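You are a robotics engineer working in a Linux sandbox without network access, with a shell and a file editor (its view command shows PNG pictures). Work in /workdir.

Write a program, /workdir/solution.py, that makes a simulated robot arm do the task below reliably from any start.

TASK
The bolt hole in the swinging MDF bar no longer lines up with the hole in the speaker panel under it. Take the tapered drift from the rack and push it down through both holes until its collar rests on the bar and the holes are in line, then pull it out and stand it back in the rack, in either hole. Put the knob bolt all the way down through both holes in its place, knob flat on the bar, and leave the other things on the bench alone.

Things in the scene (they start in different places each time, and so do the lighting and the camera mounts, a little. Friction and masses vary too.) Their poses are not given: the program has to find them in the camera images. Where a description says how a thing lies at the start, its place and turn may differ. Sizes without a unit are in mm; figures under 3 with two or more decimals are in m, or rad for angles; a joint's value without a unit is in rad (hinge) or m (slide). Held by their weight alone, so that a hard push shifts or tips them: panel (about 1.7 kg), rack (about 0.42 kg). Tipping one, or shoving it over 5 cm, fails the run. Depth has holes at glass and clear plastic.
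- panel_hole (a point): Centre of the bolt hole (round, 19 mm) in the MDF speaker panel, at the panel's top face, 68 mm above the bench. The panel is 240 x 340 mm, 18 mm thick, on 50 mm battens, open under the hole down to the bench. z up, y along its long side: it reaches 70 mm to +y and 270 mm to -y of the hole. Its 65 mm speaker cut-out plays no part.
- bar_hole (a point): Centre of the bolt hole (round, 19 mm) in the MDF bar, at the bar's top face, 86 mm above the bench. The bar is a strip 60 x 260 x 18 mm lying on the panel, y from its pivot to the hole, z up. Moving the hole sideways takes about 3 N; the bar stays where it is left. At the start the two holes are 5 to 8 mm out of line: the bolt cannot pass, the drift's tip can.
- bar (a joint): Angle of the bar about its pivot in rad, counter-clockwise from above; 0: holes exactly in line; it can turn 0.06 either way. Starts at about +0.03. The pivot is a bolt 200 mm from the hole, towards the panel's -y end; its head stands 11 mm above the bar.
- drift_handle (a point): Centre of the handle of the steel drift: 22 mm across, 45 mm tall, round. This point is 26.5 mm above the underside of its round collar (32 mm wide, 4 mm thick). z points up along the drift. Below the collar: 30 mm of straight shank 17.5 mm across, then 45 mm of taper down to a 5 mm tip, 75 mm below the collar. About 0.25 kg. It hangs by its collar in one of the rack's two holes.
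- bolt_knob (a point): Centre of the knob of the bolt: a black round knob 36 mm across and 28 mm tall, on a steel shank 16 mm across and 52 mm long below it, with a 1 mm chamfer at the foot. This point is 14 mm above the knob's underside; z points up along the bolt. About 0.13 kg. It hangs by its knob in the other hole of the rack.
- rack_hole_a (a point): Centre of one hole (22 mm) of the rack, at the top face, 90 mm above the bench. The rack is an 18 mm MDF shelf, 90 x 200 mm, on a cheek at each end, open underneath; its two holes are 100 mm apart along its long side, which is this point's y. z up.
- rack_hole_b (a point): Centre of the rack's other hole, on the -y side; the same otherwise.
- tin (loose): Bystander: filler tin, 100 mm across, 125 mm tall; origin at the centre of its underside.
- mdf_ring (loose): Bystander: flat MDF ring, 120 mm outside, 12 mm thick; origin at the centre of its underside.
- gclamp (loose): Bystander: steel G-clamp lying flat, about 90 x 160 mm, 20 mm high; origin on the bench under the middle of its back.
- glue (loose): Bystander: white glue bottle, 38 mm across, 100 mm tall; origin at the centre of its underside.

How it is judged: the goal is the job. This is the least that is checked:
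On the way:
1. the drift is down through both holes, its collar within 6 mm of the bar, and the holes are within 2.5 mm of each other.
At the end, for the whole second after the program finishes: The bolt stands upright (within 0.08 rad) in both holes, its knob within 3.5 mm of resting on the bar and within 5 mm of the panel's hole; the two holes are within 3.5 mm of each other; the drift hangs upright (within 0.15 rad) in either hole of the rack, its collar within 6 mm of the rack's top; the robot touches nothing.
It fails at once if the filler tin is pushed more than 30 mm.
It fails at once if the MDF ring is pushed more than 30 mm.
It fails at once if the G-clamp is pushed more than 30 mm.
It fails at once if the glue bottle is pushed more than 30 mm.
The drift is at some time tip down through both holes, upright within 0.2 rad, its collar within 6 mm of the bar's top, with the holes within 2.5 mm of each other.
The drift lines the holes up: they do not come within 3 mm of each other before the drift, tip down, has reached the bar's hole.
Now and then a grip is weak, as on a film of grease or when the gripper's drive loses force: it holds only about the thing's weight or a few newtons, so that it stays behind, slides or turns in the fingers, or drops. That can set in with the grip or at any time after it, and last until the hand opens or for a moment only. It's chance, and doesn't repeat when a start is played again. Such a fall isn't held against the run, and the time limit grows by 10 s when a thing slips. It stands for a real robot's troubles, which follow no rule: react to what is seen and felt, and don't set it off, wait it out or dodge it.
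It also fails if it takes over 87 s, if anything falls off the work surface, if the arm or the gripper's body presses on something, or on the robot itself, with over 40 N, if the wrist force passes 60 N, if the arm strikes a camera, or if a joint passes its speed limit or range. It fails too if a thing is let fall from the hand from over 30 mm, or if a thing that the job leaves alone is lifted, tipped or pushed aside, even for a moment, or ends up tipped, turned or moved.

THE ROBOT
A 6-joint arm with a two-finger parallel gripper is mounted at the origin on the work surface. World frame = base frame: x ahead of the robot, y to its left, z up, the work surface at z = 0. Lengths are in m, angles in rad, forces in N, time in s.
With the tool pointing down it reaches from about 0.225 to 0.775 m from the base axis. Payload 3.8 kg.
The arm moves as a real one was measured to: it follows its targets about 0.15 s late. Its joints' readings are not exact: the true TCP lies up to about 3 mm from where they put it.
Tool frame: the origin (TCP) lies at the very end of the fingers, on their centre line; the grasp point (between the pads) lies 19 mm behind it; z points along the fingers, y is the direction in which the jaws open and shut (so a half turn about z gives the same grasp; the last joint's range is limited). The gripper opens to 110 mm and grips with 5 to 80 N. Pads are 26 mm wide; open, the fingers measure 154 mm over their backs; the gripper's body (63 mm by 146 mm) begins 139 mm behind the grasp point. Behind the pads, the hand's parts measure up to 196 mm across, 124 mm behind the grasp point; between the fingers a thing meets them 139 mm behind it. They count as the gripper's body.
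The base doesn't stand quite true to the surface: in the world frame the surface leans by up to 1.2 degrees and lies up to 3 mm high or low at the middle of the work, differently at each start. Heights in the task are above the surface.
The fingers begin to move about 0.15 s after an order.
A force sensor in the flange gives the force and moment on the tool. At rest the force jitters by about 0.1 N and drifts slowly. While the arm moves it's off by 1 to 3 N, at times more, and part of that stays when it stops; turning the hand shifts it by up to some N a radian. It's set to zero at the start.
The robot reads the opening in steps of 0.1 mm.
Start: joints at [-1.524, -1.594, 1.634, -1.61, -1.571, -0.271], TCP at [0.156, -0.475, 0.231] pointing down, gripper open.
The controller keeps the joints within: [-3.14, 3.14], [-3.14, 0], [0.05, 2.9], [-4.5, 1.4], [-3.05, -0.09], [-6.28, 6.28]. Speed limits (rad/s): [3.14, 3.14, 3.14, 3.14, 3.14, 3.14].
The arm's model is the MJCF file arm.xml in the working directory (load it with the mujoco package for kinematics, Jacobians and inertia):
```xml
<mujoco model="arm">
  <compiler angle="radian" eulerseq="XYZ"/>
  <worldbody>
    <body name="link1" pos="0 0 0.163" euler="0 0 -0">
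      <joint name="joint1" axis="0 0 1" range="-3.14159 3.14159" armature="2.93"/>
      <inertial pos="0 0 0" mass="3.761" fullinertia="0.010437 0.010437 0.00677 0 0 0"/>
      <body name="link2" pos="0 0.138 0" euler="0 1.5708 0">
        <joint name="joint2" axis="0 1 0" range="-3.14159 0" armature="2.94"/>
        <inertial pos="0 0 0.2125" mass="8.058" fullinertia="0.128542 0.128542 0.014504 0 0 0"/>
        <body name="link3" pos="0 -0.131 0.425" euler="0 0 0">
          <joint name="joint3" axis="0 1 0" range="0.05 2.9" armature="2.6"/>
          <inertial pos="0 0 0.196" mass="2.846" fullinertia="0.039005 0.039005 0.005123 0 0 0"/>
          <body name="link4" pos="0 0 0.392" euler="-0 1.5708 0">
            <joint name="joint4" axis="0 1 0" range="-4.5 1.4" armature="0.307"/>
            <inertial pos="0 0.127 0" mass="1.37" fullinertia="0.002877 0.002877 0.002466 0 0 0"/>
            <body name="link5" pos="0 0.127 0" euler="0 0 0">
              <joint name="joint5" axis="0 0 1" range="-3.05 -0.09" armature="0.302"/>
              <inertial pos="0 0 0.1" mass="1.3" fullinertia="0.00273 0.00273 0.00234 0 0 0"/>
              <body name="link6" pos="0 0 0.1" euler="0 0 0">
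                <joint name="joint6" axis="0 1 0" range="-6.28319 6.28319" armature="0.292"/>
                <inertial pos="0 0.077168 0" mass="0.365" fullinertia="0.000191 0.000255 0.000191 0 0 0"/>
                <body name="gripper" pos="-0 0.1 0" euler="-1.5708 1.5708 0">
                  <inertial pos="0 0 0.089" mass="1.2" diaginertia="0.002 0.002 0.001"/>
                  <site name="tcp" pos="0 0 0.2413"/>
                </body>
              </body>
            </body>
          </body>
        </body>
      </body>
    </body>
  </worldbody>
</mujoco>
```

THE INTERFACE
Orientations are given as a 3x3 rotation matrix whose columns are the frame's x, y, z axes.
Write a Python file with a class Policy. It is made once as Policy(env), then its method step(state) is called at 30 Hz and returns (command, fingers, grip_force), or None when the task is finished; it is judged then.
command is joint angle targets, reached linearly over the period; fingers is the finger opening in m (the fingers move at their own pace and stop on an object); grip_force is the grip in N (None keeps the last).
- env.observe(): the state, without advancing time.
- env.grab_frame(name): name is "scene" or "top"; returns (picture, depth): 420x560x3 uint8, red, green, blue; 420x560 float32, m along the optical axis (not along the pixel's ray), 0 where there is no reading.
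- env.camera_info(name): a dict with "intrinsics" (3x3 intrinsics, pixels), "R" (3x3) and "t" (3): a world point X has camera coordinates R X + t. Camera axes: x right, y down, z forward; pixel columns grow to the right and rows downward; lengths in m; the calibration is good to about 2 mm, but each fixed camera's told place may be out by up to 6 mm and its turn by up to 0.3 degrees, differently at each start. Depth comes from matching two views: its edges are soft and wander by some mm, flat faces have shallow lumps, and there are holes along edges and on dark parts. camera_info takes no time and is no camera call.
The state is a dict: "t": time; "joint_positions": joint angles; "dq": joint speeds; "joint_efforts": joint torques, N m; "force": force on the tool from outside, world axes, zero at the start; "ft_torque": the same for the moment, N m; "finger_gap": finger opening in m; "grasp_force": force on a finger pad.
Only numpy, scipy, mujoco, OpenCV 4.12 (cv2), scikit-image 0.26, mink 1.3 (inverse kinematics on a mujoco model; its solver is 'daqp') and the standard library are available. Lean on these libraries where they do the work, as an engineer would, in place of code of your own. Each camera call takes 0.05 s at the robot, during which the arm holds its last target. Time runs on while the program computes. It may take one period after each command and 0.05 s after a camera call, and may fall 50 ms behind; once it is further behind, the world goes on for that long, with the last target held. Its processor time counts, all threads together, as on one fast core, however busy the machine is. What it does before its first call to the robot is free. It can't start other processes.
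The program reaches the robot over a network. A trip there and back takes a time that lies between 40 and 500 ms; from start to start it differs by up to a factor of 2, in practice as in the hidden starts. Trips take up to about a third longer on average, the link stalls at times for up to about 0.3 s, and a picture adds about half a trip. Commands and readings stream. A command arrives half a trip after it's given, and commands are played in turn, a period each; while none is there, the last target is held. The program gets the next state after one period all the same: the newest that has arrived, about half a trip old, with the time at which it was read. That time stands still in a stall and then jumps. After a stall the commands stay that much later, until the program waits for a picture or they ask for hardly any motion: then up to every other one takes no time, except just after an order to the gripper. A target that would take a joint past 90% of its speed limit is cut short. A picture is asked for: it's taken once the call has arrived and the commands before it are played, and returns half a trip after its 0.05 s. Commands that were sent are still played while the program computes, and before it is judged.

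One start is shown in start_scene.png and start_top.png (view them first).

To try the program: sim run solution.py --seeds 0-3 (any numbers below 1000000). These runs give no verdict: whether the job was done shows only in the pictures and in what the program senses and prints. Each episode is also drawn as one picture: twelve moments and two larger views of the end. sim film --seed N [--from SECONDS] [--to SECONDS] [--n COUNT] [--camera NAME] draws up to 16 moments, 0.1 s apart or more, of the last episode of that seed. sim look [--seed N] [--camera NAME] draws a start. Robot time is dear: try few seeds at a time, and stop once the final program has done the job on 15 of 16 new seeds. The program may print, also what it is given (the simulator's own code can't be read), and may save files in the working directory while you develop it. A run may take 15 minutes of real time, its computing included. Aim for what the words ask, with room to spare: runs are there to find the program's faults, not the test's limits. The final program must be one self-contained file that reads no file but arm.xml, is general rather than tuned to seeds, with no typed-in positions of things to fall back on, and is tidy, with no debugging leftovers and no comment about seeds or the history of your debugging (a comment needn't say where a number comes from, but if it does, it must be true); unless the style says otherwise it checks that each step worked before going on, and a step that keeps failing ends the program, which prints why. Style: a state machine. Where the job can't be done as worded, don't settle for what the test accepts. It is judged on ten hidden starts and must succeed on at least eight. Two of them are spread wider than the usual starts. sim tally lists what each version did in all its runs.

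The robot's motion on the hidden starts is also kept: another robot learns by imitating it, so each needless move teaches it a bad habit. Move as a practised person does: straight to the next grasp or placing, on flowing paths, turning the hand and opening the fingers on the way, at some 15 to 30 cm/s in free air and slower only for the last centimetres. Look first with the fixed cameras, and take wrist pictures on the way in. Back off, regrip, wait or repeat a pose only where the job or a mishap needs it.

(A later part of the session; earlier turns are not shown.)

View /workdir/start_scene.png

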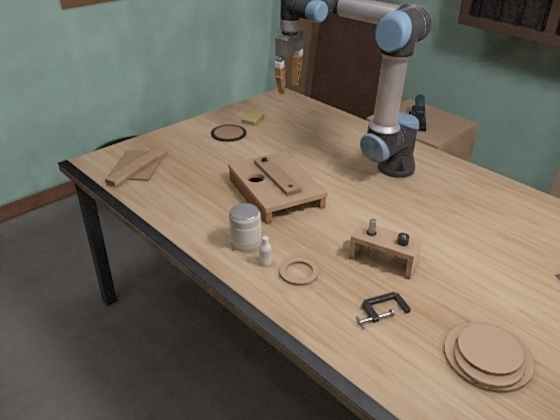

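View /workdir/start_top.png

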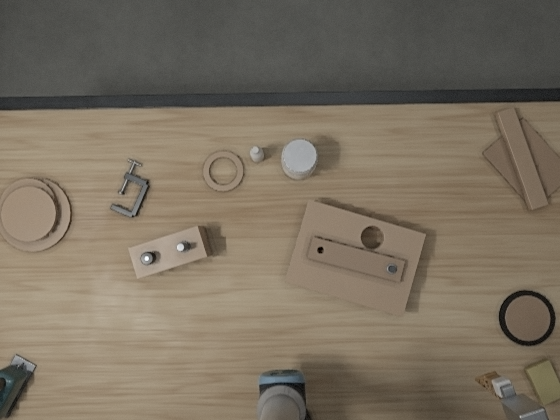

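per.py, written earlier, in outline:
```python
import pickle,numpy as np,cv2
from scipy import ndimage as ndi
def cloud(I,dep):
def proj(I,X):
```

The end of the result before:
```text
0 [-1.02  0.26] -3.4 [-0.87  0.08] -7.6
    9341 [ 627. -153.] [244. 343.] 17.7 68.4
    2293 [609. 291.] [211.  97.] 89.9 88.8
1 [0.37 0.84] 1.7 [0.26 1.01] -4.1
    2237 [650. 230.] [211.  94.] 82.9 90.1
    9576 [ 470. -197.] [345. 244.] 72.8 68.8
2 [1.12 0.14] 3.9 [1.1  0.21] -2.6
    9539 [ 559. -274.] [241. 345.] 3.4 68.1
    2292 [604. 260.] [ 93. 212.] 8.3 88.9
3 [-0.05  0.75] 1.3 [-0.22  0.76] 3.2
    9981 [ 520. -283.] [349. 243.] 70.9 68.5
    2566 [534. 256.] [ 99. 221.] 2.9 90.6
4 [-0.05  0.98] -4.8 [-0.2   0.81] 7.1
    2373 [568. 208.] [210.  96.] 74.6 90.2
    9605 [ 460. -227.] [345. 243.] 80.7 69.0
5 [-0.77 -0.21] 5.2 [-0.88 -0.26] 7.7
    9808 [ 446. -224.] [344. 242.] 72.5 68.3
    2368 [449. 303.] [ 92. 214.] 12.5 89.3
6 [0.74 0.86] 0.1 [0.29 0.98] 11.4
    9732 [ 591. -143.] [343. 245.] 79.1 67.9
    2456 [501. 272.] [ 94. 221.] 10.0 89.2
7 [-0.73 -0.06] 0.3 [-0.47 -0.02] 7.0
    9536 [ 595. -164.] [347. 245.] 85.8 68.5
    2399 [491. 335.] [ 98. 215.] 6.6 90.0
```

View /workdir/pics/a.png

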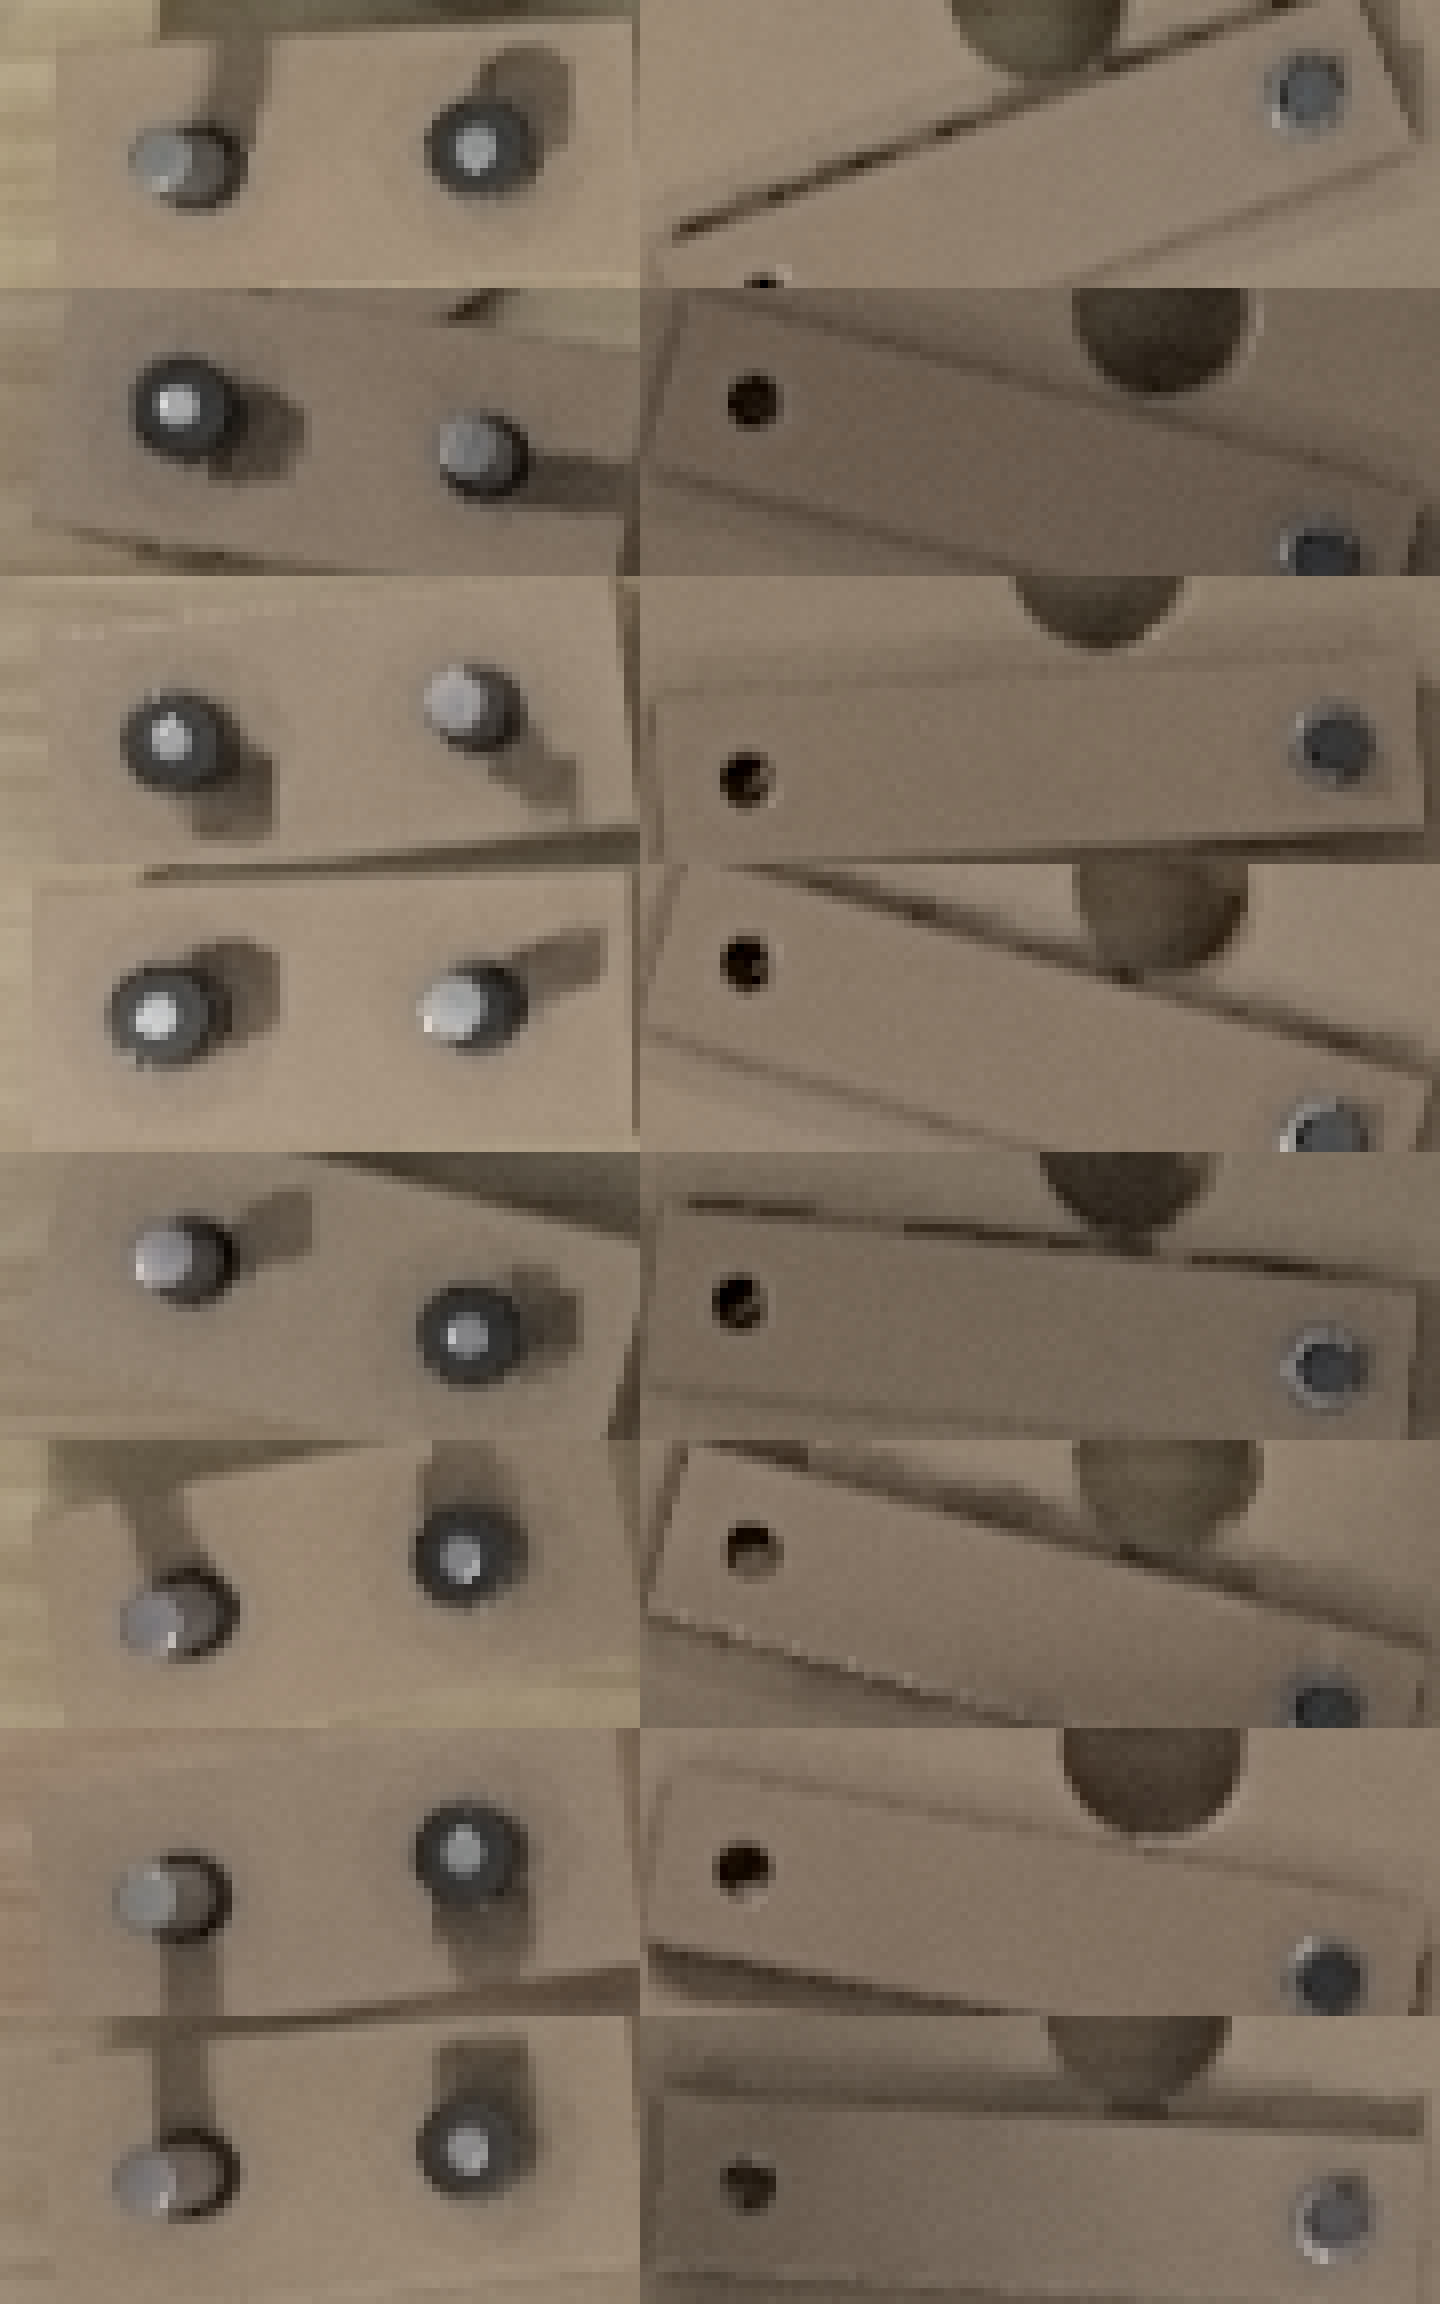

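```bash
cd /workdir; cat > exp1.py <<'E'
import numpy as np, pickle, os, cv2, mujoco, mink, time
from scipy import ndimage as ndi
from scipy.spatial.transform import Rotation as Rot, Slerp
def cloud(I,dep):
    K=I['intrinsics'];v,u=np.mgrid[:420,:560]
    P=np.stack([(u-K[0,2])/K[0,0]*dep,(v-K[1,2])/K[1,1]*dep,dep],-1)
    return (P-I['t'])@I['R']
def plane(W,ok):
    m=ok&(W[...,0]>.2)&(W[...,0]<.85)&(abs(W[...,1])<.55)&(abs(W[...,2])<.025)
    P=W[m][::5];A=np.c_[P[:,:2],np.ones(len(P))];k=np.ones(len(P),bool)
    for th in (.01,.007,.006,.006):
        c=np.linalg.lstsq(A[k],P[k,2],rcond=None)[0];k=abs(A@c-P[:,2])<th
    return c
class Policy:
    def __init__(s, env):
        s.env=env; s.m=mujoco.MjModel.from_xml_path('arm.xml'); s.c=mink.Configuration(s.m)
        s.task=mink.FrameTask('tcp','site',1,1); s.g=s.run(); s.log=[]; s.pics=[]
    def fk(s,q):
        s.c.update(q);T=s.c.get_transform_frame_to_world('tcp','site');return T.translation(),T.rotation().as_matrix()
    def ik(s,p,R):
        s.c.update(s.q); s.task.set_target(mink.SE3.from_rotation_and_translation(mink.SO3.from_matrix(R),p))
        for i in range(3): s.c.integrate_inplace(mink.solve_ik(s.c,[s.task],1,'daqp',1e-8),1)
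        s.q=s.c.q.copy()
    def move(s,p,R,T,gap):
        p0,R0=s.fk(s.q); sl=Slerp([0,1],Rot.from_matrix([R0,R]));n=int(T*30)
        for i in range(1,n+1):
            u=i/n;u=u**3*(10-15*u+6*u*u); s.ik(p0+(p-p0)*u,sl(u).as_matrix()); yield s.q,gap,60
    def hold(s,n,gap):
        for i in range(n): yield s.q,gap,60
    def snap(s):
        d={c:s.env.grab_frame(c) for c in('top','scene')}; d['st']=s.env.observe(); s.pics.append(d)
    def run(s):
        s.q=s.st['joint_positions'].copy(); print(s.fk(s.q)); s.snap()
        I=s.env.camera_info('top');dep=s.pics[0]['top'][1];W=cloud(I,dep);c=plane(W,dep>0)
        h=W[...,2]-W[...,:2]@c[:2]-c[2]
        lab,n=ndi.label((h>.05)&(h<.16)&(dep>0))
        for k in range(1,n+1):
            m=lab==k
            if m.sum()<1500: continue
            r=cv2.minAreaRect(W[m][:,:2].astype('f4')*1000)
            if abs(max(r[1])-210)<25 and abs(min(r[1])-95)<15: top=np.median(W[m&(h>.127)],0)
        y=np.array([1.,0,0]); R0=s.fk(s.q)[1]
        if y@R0[:,1]<0:y=-y
        z=np.array([0,0,-1.]);R=np.c_[np.cross(y,z),y,z]
        yield from s.move(top+[0,0,.06],R,3.5,.07); yield from s.hold(12,.07); s.snap()
        yield from s.move(top+[0,0,.02],R,.7,.07); yield from s.hold(12,.07); s.snap()
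        yield from s.move(top+[0,0,-.02],R,.7,.07); yield from s.hold(12,.07); s.snap()
        yield from s.move(top+[0,0,.06],R,.7,.022); yield from s.hold(2,.07)
    def step(s,st):
        s.st=st
        try: o=next(s.g)
        except StopIteration:
            pickle.dump(dict(pics=s.pics,log=s.log,info={c:s.env.camera_info(c) for c in('top','scene')}),open(f'/workdir/data/e1_{time.time_ns()%10**6}.pkl','wb')); return None
        s.log.append((st,o[0].copy(),o[1])); return o
E
sed -i 's/R,.7,.022)/R,.7,.07)/' exp1.py; sim run exp1.py --seeds 0-3; ls data pics
```

```text
seed 0: ran (9.37 s)
  peaks (forces smoothed over 0.04 s; joint_speed as a share of its limit): {'wrist_N': 1.21, 'joint_speed': 0.42}
  printed:
    (array([ 0.15624415, -0.47495461,  0.23109345]), array([[-3.12478104e-01,  9.49924963e-01, -9.08449946e-07],
           [ 9.49924962e-01,  3.12478104e-01,  1.66333333e-05],
           [ 1.60842892e-05,  4.33459317e-06, -1.00000000e+00]]))
seed 1: ran (9.11 s)
  peaks (forces smoothed over 0.04 s; joint_speed as a share of its limit): {'wrist_N': 1.18, 'joint_speed': 0.48}
  printed:
    (array([ 0.15624435, -0.47495888,  0.23109935]), array([[-3.12466705e-01,  9.49928712e-01, -3.50681271e-07],
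           [ 9.49928712e-01,  3.12466705e-01,  4.64626053e-06],
           [ 4.52319251e-06,  1.11867951e-06, -1.00000000e+00]]))
seed 2: ran (9.37 s, 0.17 s of it while the program computed)
  peaks (forces smoothed over 0.04 s; joint_speed as a share of its limit): {'wrist_N': 1.18, 'joint_speed': 0.39}
  printed:
    (array([ 0.15625005, -0.47495701,  0.23109935]), array([[-3.12478104e-01,  9.49924963e-01, -3.50737027e-07],
           [ 9.49924963e-01,  3.12478104e-01,  4.64625633e-06],
           [ 4.52319251e-06,  1.11867951e-06, -1.00000000e+00]]))
seed 3: ran (9.34 s)
  peaks (forces smoothed over 0.04 s; joint_speed as a share of its limit): {'wrist_N': 1.29, 'joint_speed': 0.41}
  printed:
    (array([ 0.15624844, -0.47495869,  0.23109935]), array([[-3.12466705e-01,  9.49928712e-01,  1.16363496e-05],
           [ 9.49928712e-01,  3.12466705e-01,  5.20401544e-06],
           [ 1.30747186e-06,  1.26797842e-05, -1.00000000e+00]]))
seed 0 drawn, picture: /workdir/pics/film_12_0.png
seed 1 drawn, picture: /workdir/pics/film_12_1.png
seed 2 drawn, picture: /workdir/pics/film_12_2.png
seed 3 drawn, picture: /workdir/pics/film_12_3.png
4 run
data:
cap0.pkl
cap1.pkl
cap2.pkl
cap3.pkl
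cap4.pkl
cap5.pkl
cap6.pkl
cap7.pkl
e1_429161.pkl
e1_643899.pkl
e1_842121.pkl
e1_911061.pkl

pics:
a.png
film_12_0.png
film_12_1.png
film_12_2.png
film_12_3.png
scenes.png
tops.png
```

```bash
cd /workdir; cat > v3.py <<'E'
from per import *
import glob,mujoco
m=mujoco.MjModel.from_xml_path('arm.xml');D=mujoco.MjData(m)
def fk(q):
    D.qpos[:]=q;mujoco.mj_kinematics(m,D);return D.site_xpos[0].copy(),D.site_xmat[0].reshape(3,3).copy()
if __name__=='__main__':
  rows=[]
  for f in sorted(glob.glob('data/e1_*')):
    d=pickle.load(open(f,'rb'));row=[]
    for c in('top','scene'):
      for P in d['pics'][1:]:
        p,R=fk(P['st']['joint_positions']);u,v=proj(d['info'][c],p)
        im=P[c][0][...,::-1];a,b=int(u)-30,int(v)-(45 if c=='top' else 60)
        o=cv2.resize(im[b:b+90,a:a+60],None,fx=5,fy=5,interpolation=cv2.INTER_CUBIC)
        for s in(-1,1):
            uu,vv=proj(d['info'][c],p+R[:,1]*s*.035);cv2.circle(o,(int((uu-a+.5)*5),int((vv-b+.5)*5)),2,(0,255,0),-1)
        row.append(o)
    rows.append(np.hstack(row))
  cv2.imwrite('pics/a.png',np.vstack(rows))
E
python v3.py
```

View /workdir/pics/a.png

View /workdir/pics/film_12_0.png

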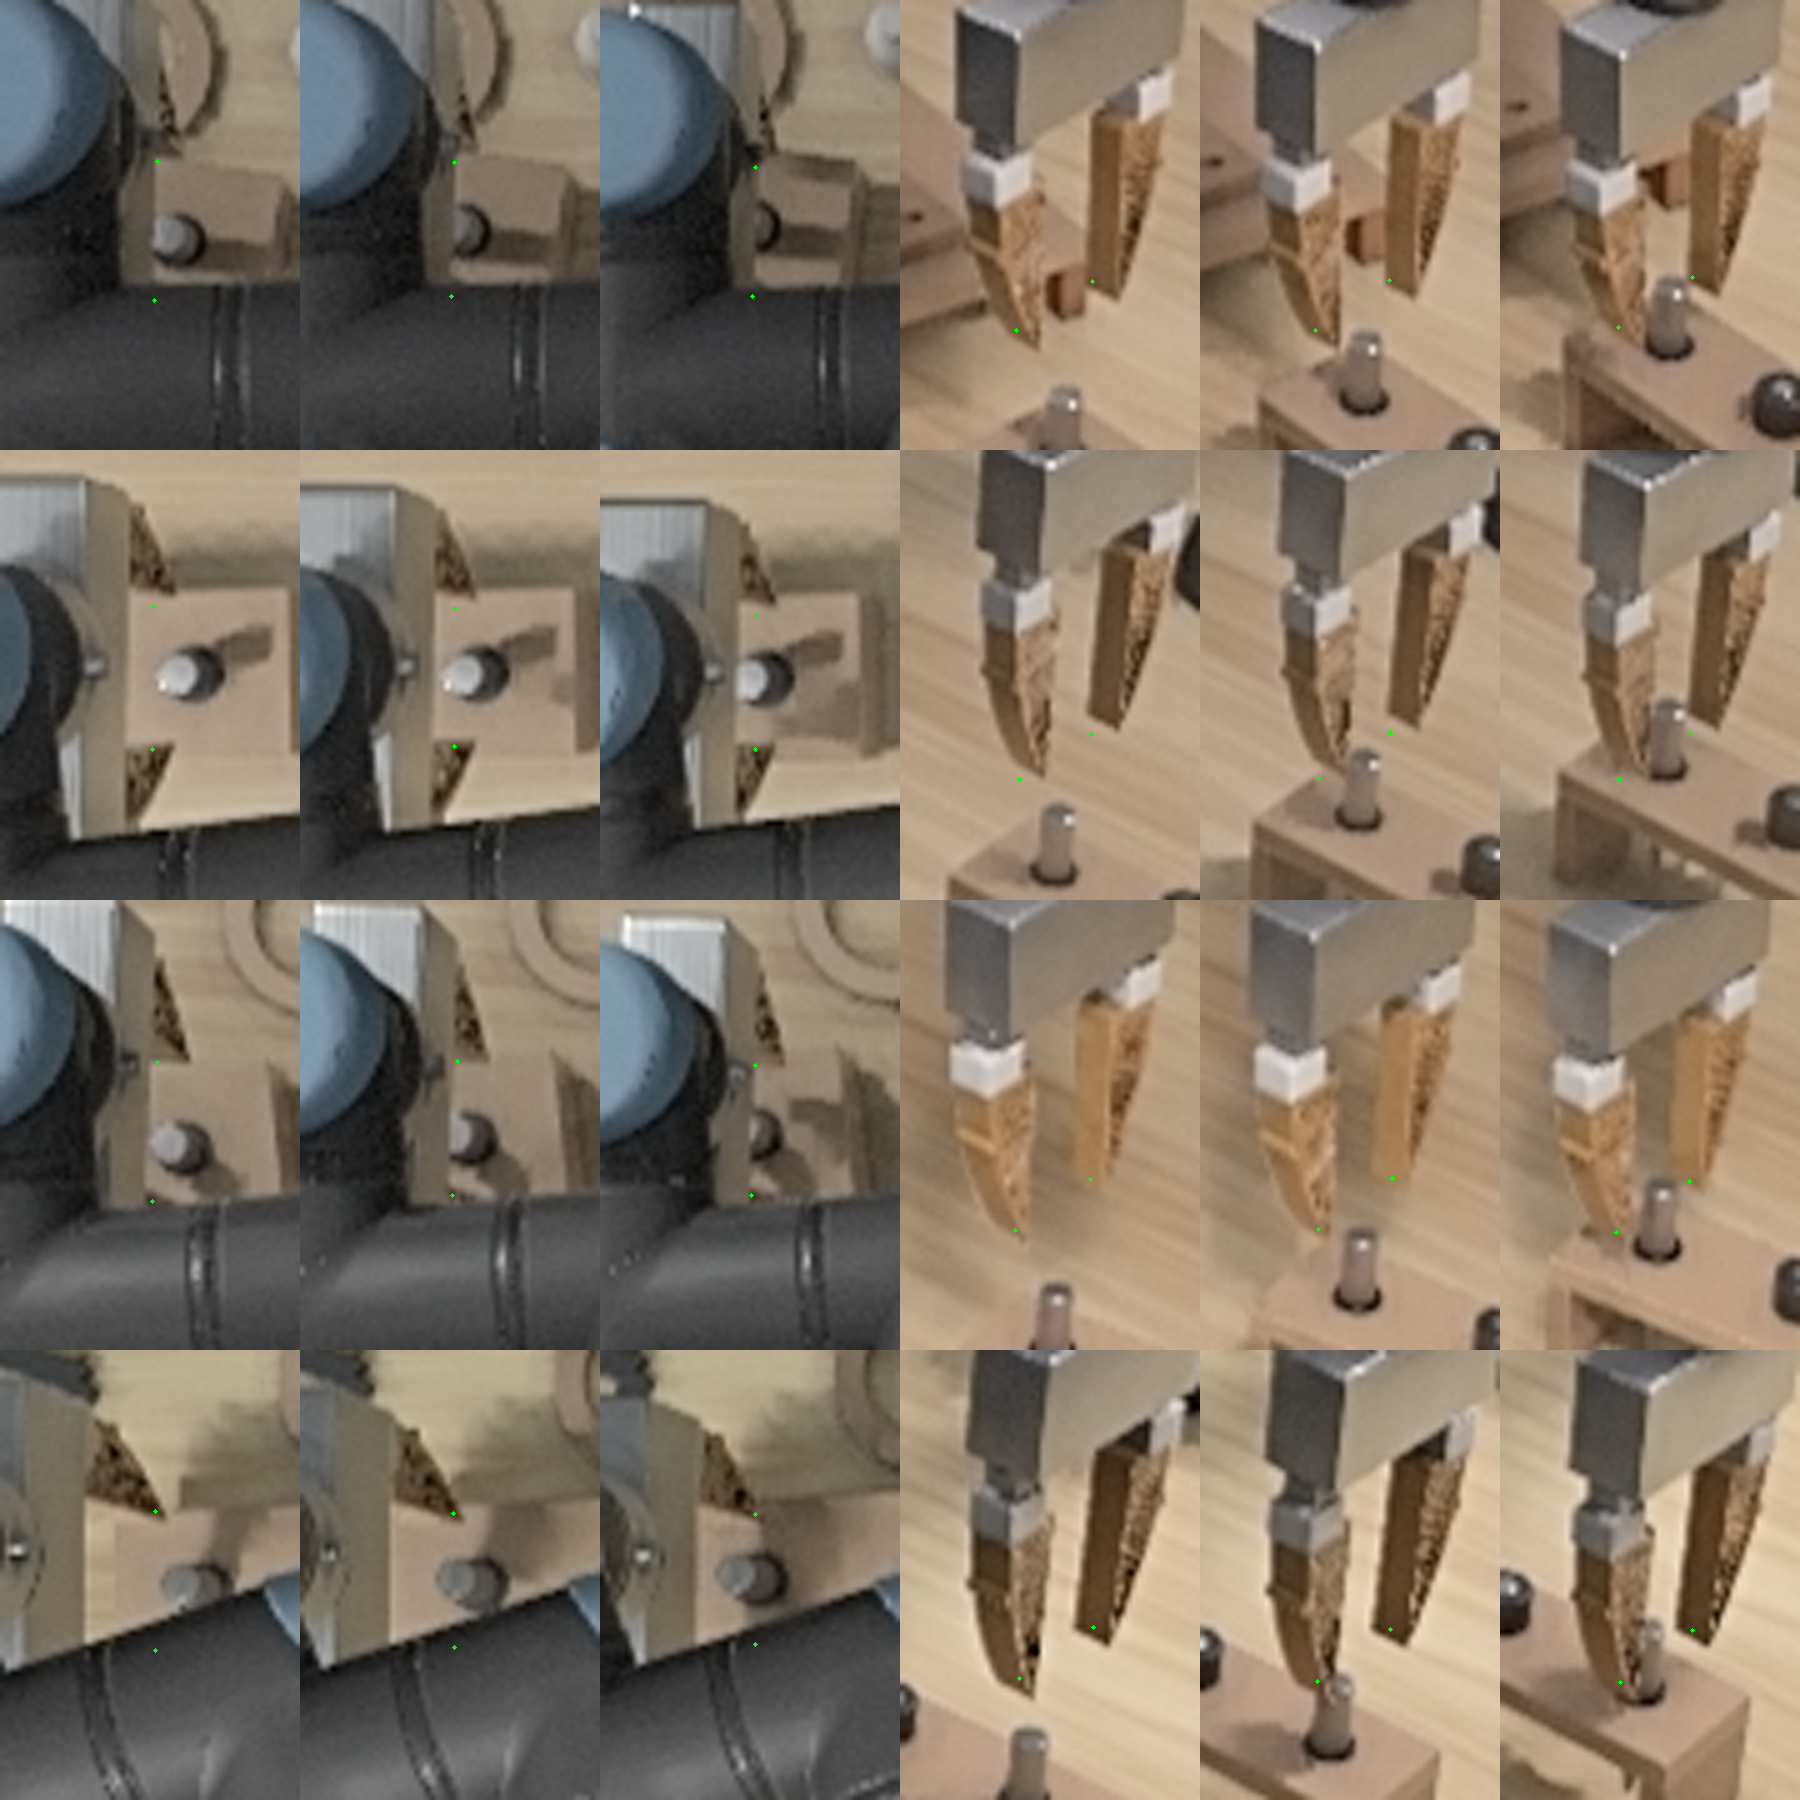

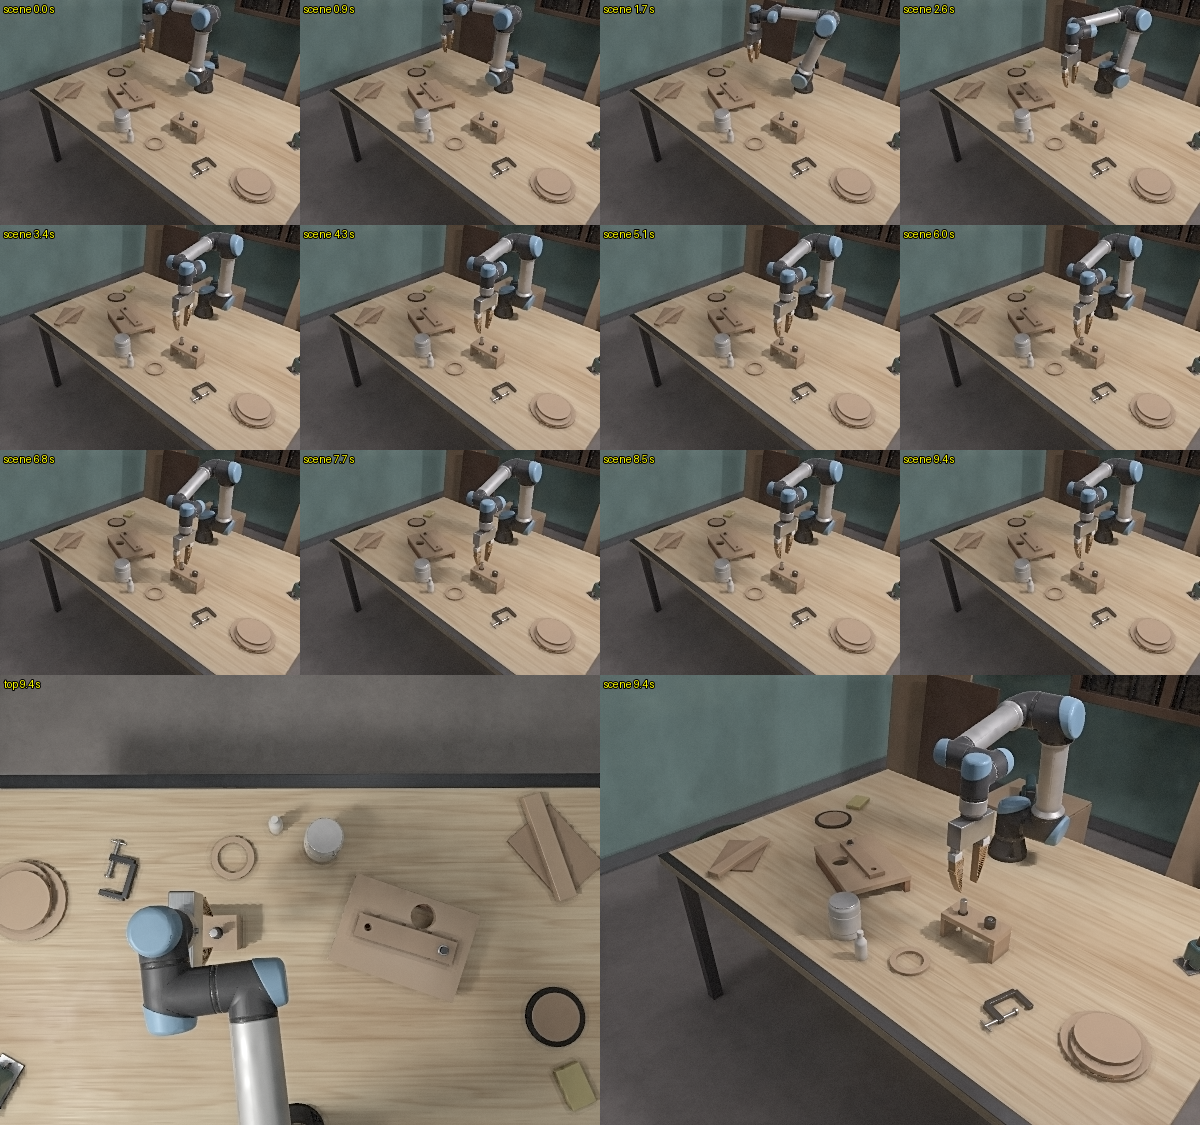

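```bash
cd /workdir; cat > v4.py <<'E'
from v3 import *
import matplotlib; matplotlib.use('Agg'); import matplotlib.pyplot as plt
fig,ax=plt.subplots(4,5,figsize=(22,15))
for i,f in enumerate(sorted(glob.glob('data/e1_*'))):
    d=pickle.load(open(f,'rb'));L=d['log'];t=np.array([l[0]['t'] for l in L])
    ax[i,0].plot(t,[l[0]['force'] for l in L]);ax[i,1].plot(t,[fk(l[0]['joint_positions'])[0]-fk(l[1])[0] for l in L]);ax[i,1].set_ylim(-.004,.004)
    P=d['pics'][1];im,dep=P['top'];p,R=fk(P['st']['joint_positions']);W=(cloud(d['info']['top'],dep)-p)@R
    u,v=proj(d['info']['top'],p-R[:,2]*.39).astype(int);sl=np.s_[v-45:v+45,u-45:u+45]
    ax[i,2].imshow(im[sl]);ax[i,3].imshow(W[sl][...,2],vmin=-.42,vmax=-.36)
    b=(im[...,2].astype(int)-im[...,0]>15)&(dep>0)&(np.hypot(W[...,0],W[...,1])<.06)
    c=W[b][:,:2].mean(0);ax[i,4].plot(np.linalg.norm(W[b][:,:2]-c,axis=1),-W[b][:,2],'.');print(c,[round(l[0]['finger_gap']*1e3,1) for l in L[:20]])
plt.tight_layout();plt.savefig('pics/a.png',dpi=80)
E
python v4.py
```

View /workdir/pics/a.png

```text
Traceback (most recent call last):
  File "/workdir/v4.py", line 2, in <module>
    import matplotlib; matplotlib.use('Agg'); import matplotlib.pyplot as plt
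    ^^^^^^^^^^^^^^^^^
ModuleNotFoundError: No module named 'matplotlib'
```

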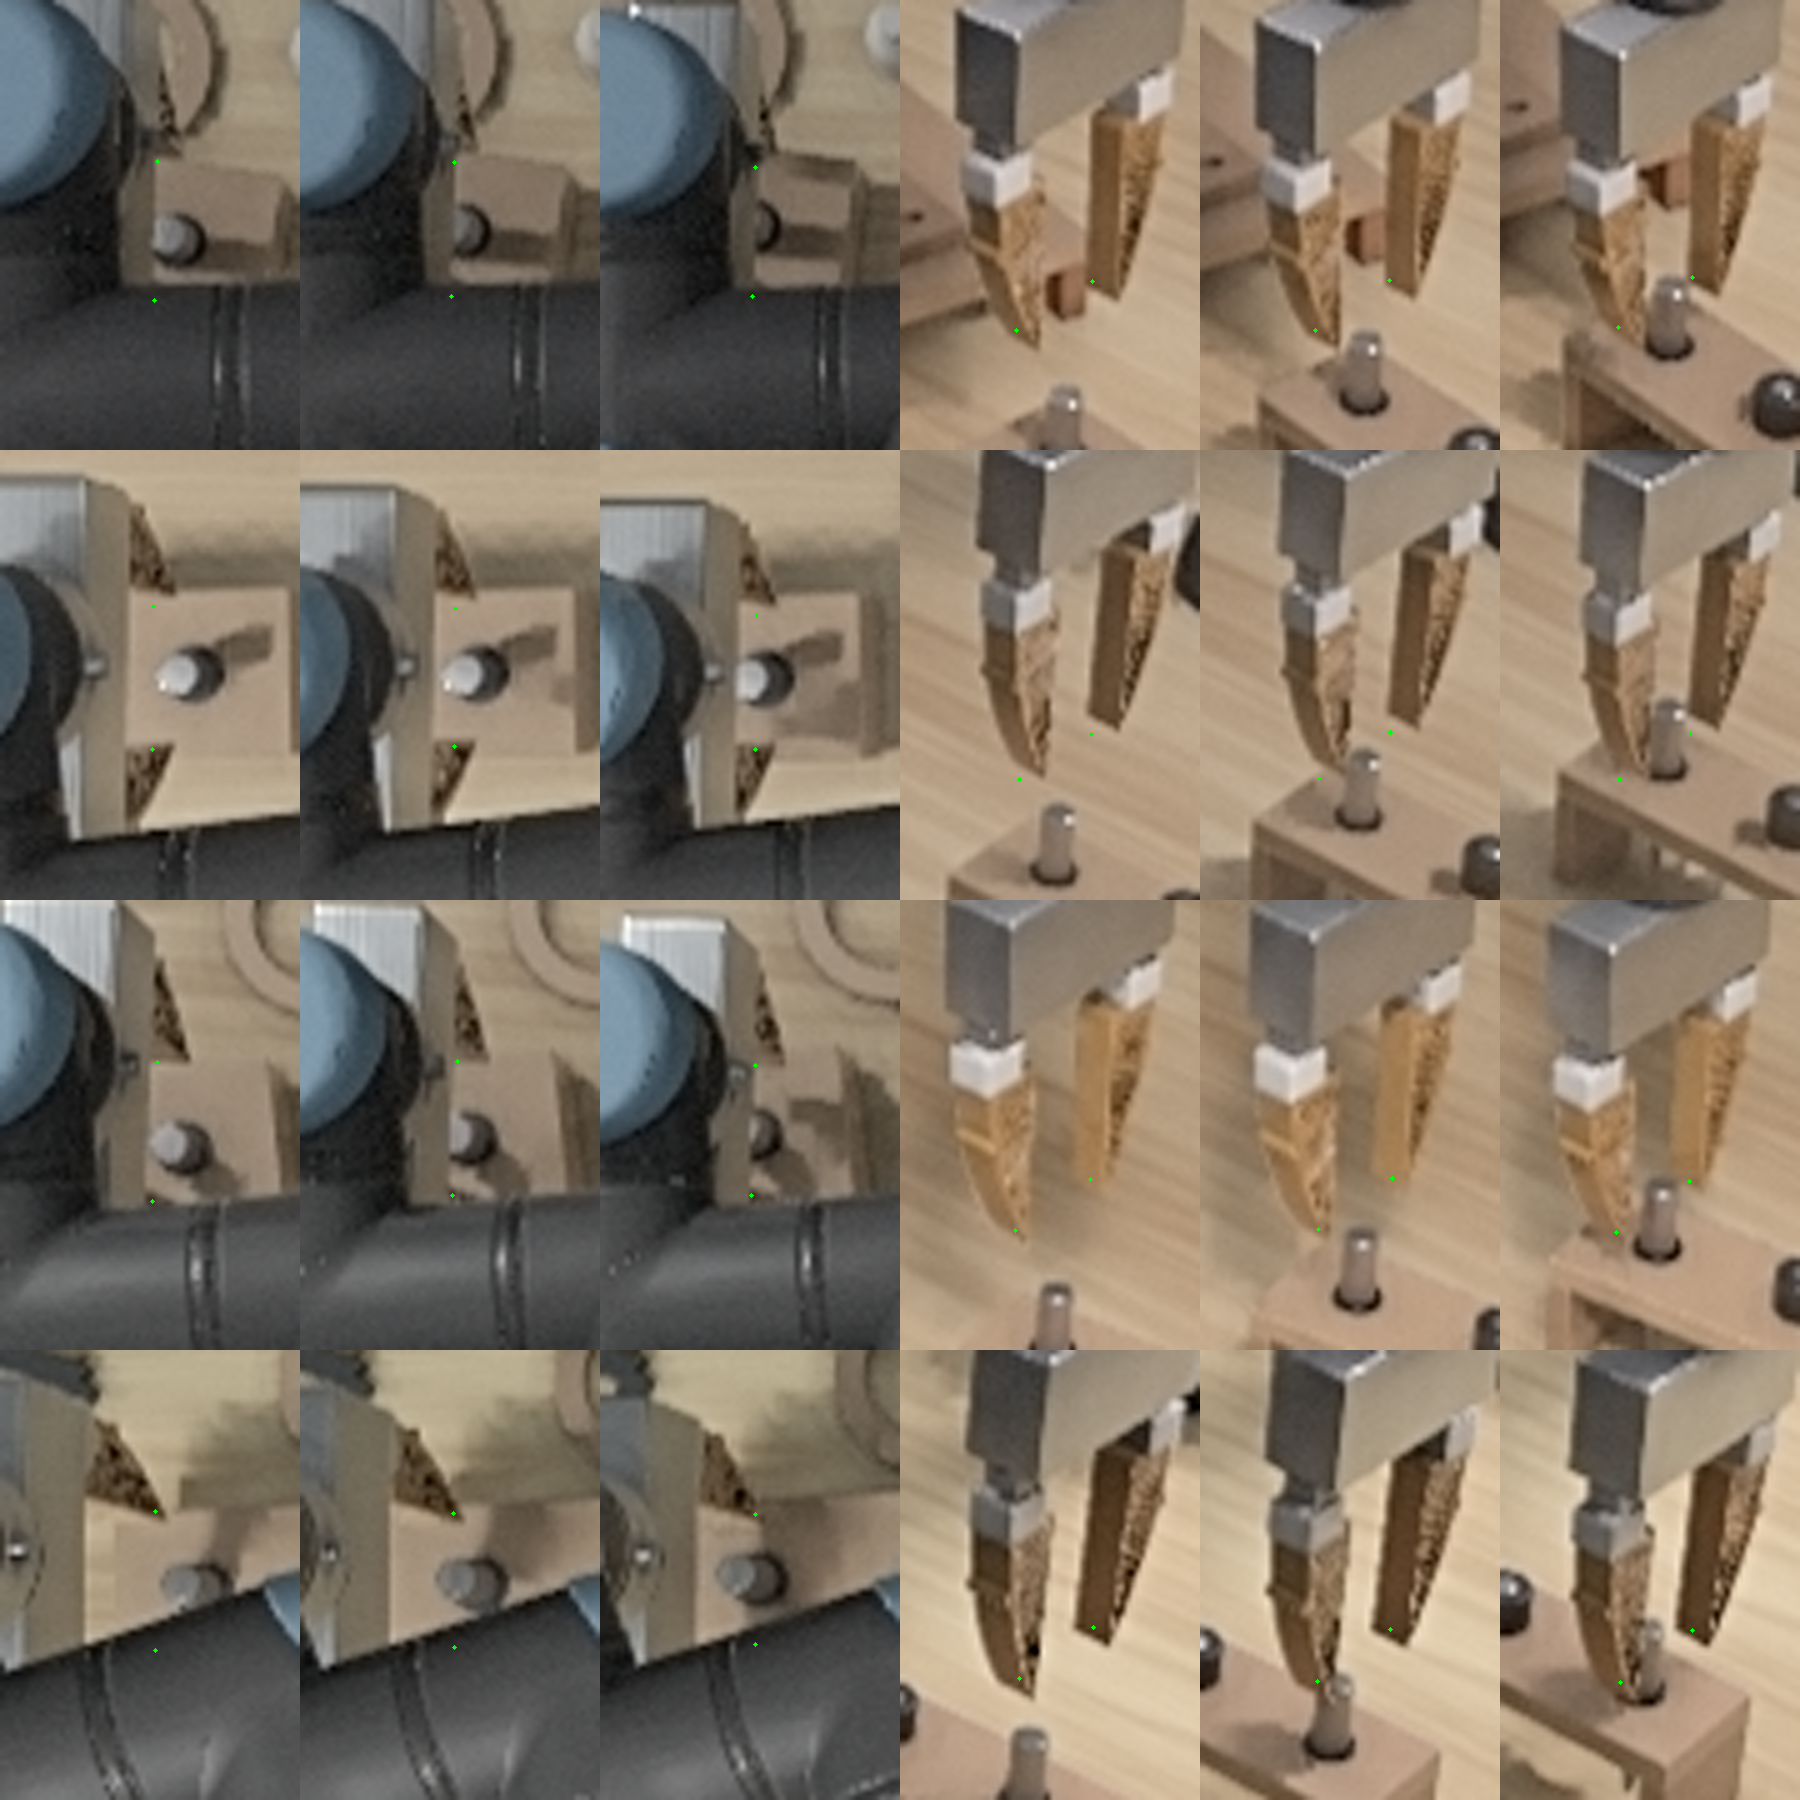

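```bash
cd /workdir; cat > plot.py <<'E'
import numpy as np,cv2
COL=[(0,0,220),(0,160,0),(220,0,0),(0,0,0),(200,0,200),(0,160,200)]
def plot(x,Y,w=440,h=300,yl=None,dots=False,title='',marks=()):
    im=np.full((h,w,3),255,'u1');x=np.asarray(x,float);Y=np.asarray(Y,float).reshape(len(x),-1)
    lo,hi=yl or (Y.min(),Y.max()+1e-9);x0,x1=x.min(),x.max()
    X=lambda v:(40+(v-x0)/(x1-x0)*(w-45)).astype(int);YY=lambda v:(h-15-(np.clip(v,lo,hi)-lo)/(hi-lo)*(h-25)).astype(int)
    def ticks(a,b,n):
        s=10**np.floor(np.log10((b-a)/n));s*=next(k for k in(1,2,5,10) if (b-a)/(s*k)<=n);return np.arange(np.ceil(a/s)*s,b,s)
    for v in ticks(lo,hi,10): cv2.line(im,(40,int(YY(v))),(w,int(YY(v))),(225,)*3);cv2.putText(im,'%.4g'%round(v,6),(0,int(YY(v))+4),0,.38,(0,0,0))
    for v in ticks(x0,x1,w/45): cv2.line(im,(int(X(v)),0),(int(X(v)),h),(225,)*3);cv2.putText(im,'%.4g'%round(v,6),(int(X(v))-8,h-2),0,.38,(0,0,0))
    for k,(v,s) in enumerate(marks):
        if x0<=v<=x1: v=np.float64(v);cv2.line(im,(int(X(v)),0),(int(X(v)),h),(120,200,240));cv2.putText(im,s,(int(X(v)),24+12*(k%3)),0,.38,(0,80,160))
    for k in range(Y.shape[1]):
        P=np.c_[X(x),YY(Y[:,k])]
        if dots: im[P[:,1],P[:,0]]=COL[k]
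        else: cv2.polylines(im,[P.astype('i4')],False,COL[k],1,cv2.LINE_AA)
    cv2.putText(im,title,(45,12),0,.45,(0,0,0));return im
E
cat > v4.py <<'E'
from v3 import *
from plot import plot
rows=[]
for i,f in enumerate(sorted(glob.glob('data/e1_*'))):
    d=pickle.load(open(f,'rb'));L=d['log'];t=np.array([l[0]['t'] for l in L])
    r=[plot(t,[l[0]['force'] for l in L]),plot(t,[1e3*(fk(l[0]['joint_positions'])[0]-fk(l[1])[0]) for l in L],yl=(-4,4))]
    P=d['pics'][1];im,dep=P['top'];p,R=fk(P['st']['joint_positions']);W=(cloud(d['info']['top'],dep)-p)@R
    u,v=proj(d['info']['top'],p-R[:,2]*.39).astype(int);sl=np.s_[v-50:v+50,u-50:u+50]
    z=cv2.applyColorMap(np.clip((-W[...,2]-.35)/.06*255,0,255).astype('u1'),cv2.COLORMAP_TURBO); z[dep==0]=0
    r+=[cv2.resize(a[sl],(300,300)) for a in(im[...,::-1],z)]
    b=(im[...,2].astype(int)-im[...,0]>15)&(dep>0)&(np.hypot(W[...,0],W[...,1])<.06)
    c=W[b][:,:2].mean(0);r.append(plot(1e3*np.linalg.norm(W[b][:,:2]-c,axis=1),-1e3*W[b][:,2],dots=True,yl=(360,410)));print(c,[round(l[0]['finger_gap']*1e3,1) for l in L[:25]])
    rows.append(np.hstack(r))
cv2.imwrite('pics/a.png',np.vstack(rows))
E
python v4.py
```

View /workdir/pics/a.png

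```text
[-6.35764538e-03  1.50680808e-05] [110.5, 110.5, 110.5, 110.5, 110.5, 110.5, 110.5, 105.6, 96.2, 84.8, 77.4, 73.7, 71.8, 70.9, 70.4, 70.2, 70.1, 70.1, 70.1, 70.1, 70.1, 70.1, 70.1, 70.1, 70.1]
[-0.00691013  0.00376085] [110.5, 110.5, 110.5, 110.5, 110.5, 110.5, 110.5, 107.5, 99.0, 90.6, 78.7, 74.3, 72.5, 71.1, 70.6, 70.3, 70.2, 70.1, 70.1, 70.1, 70.1, 70.1, 70.1, 70.1, 70.1]
[-0.0103098  -0.00359789] [110.5, 110.5, 110.5, 110.5, 110.5, 110.5, 110.5, 108.9, 99.0, 87.7, 78.7, 74.3, 72.2, 71.1, 70.7, 70.3, 70.2, 70.1, 70.1, 70.1, 70.1, 70.1, 70.1, 70.1, 70.1]
[-0.00374756 -0.00681366] [110.5, 110.5, 110.5, 110.5, 110.5, 110.5, 110.0, 103.7, 93.5, 82.5, 76.1, 73.0, 71.5, 70.8, 70.4, 70.2, 70.1, 70.1, 70.1, 70.1, 70.1, 70.1, 70.1, 70.1, 70.1]
```

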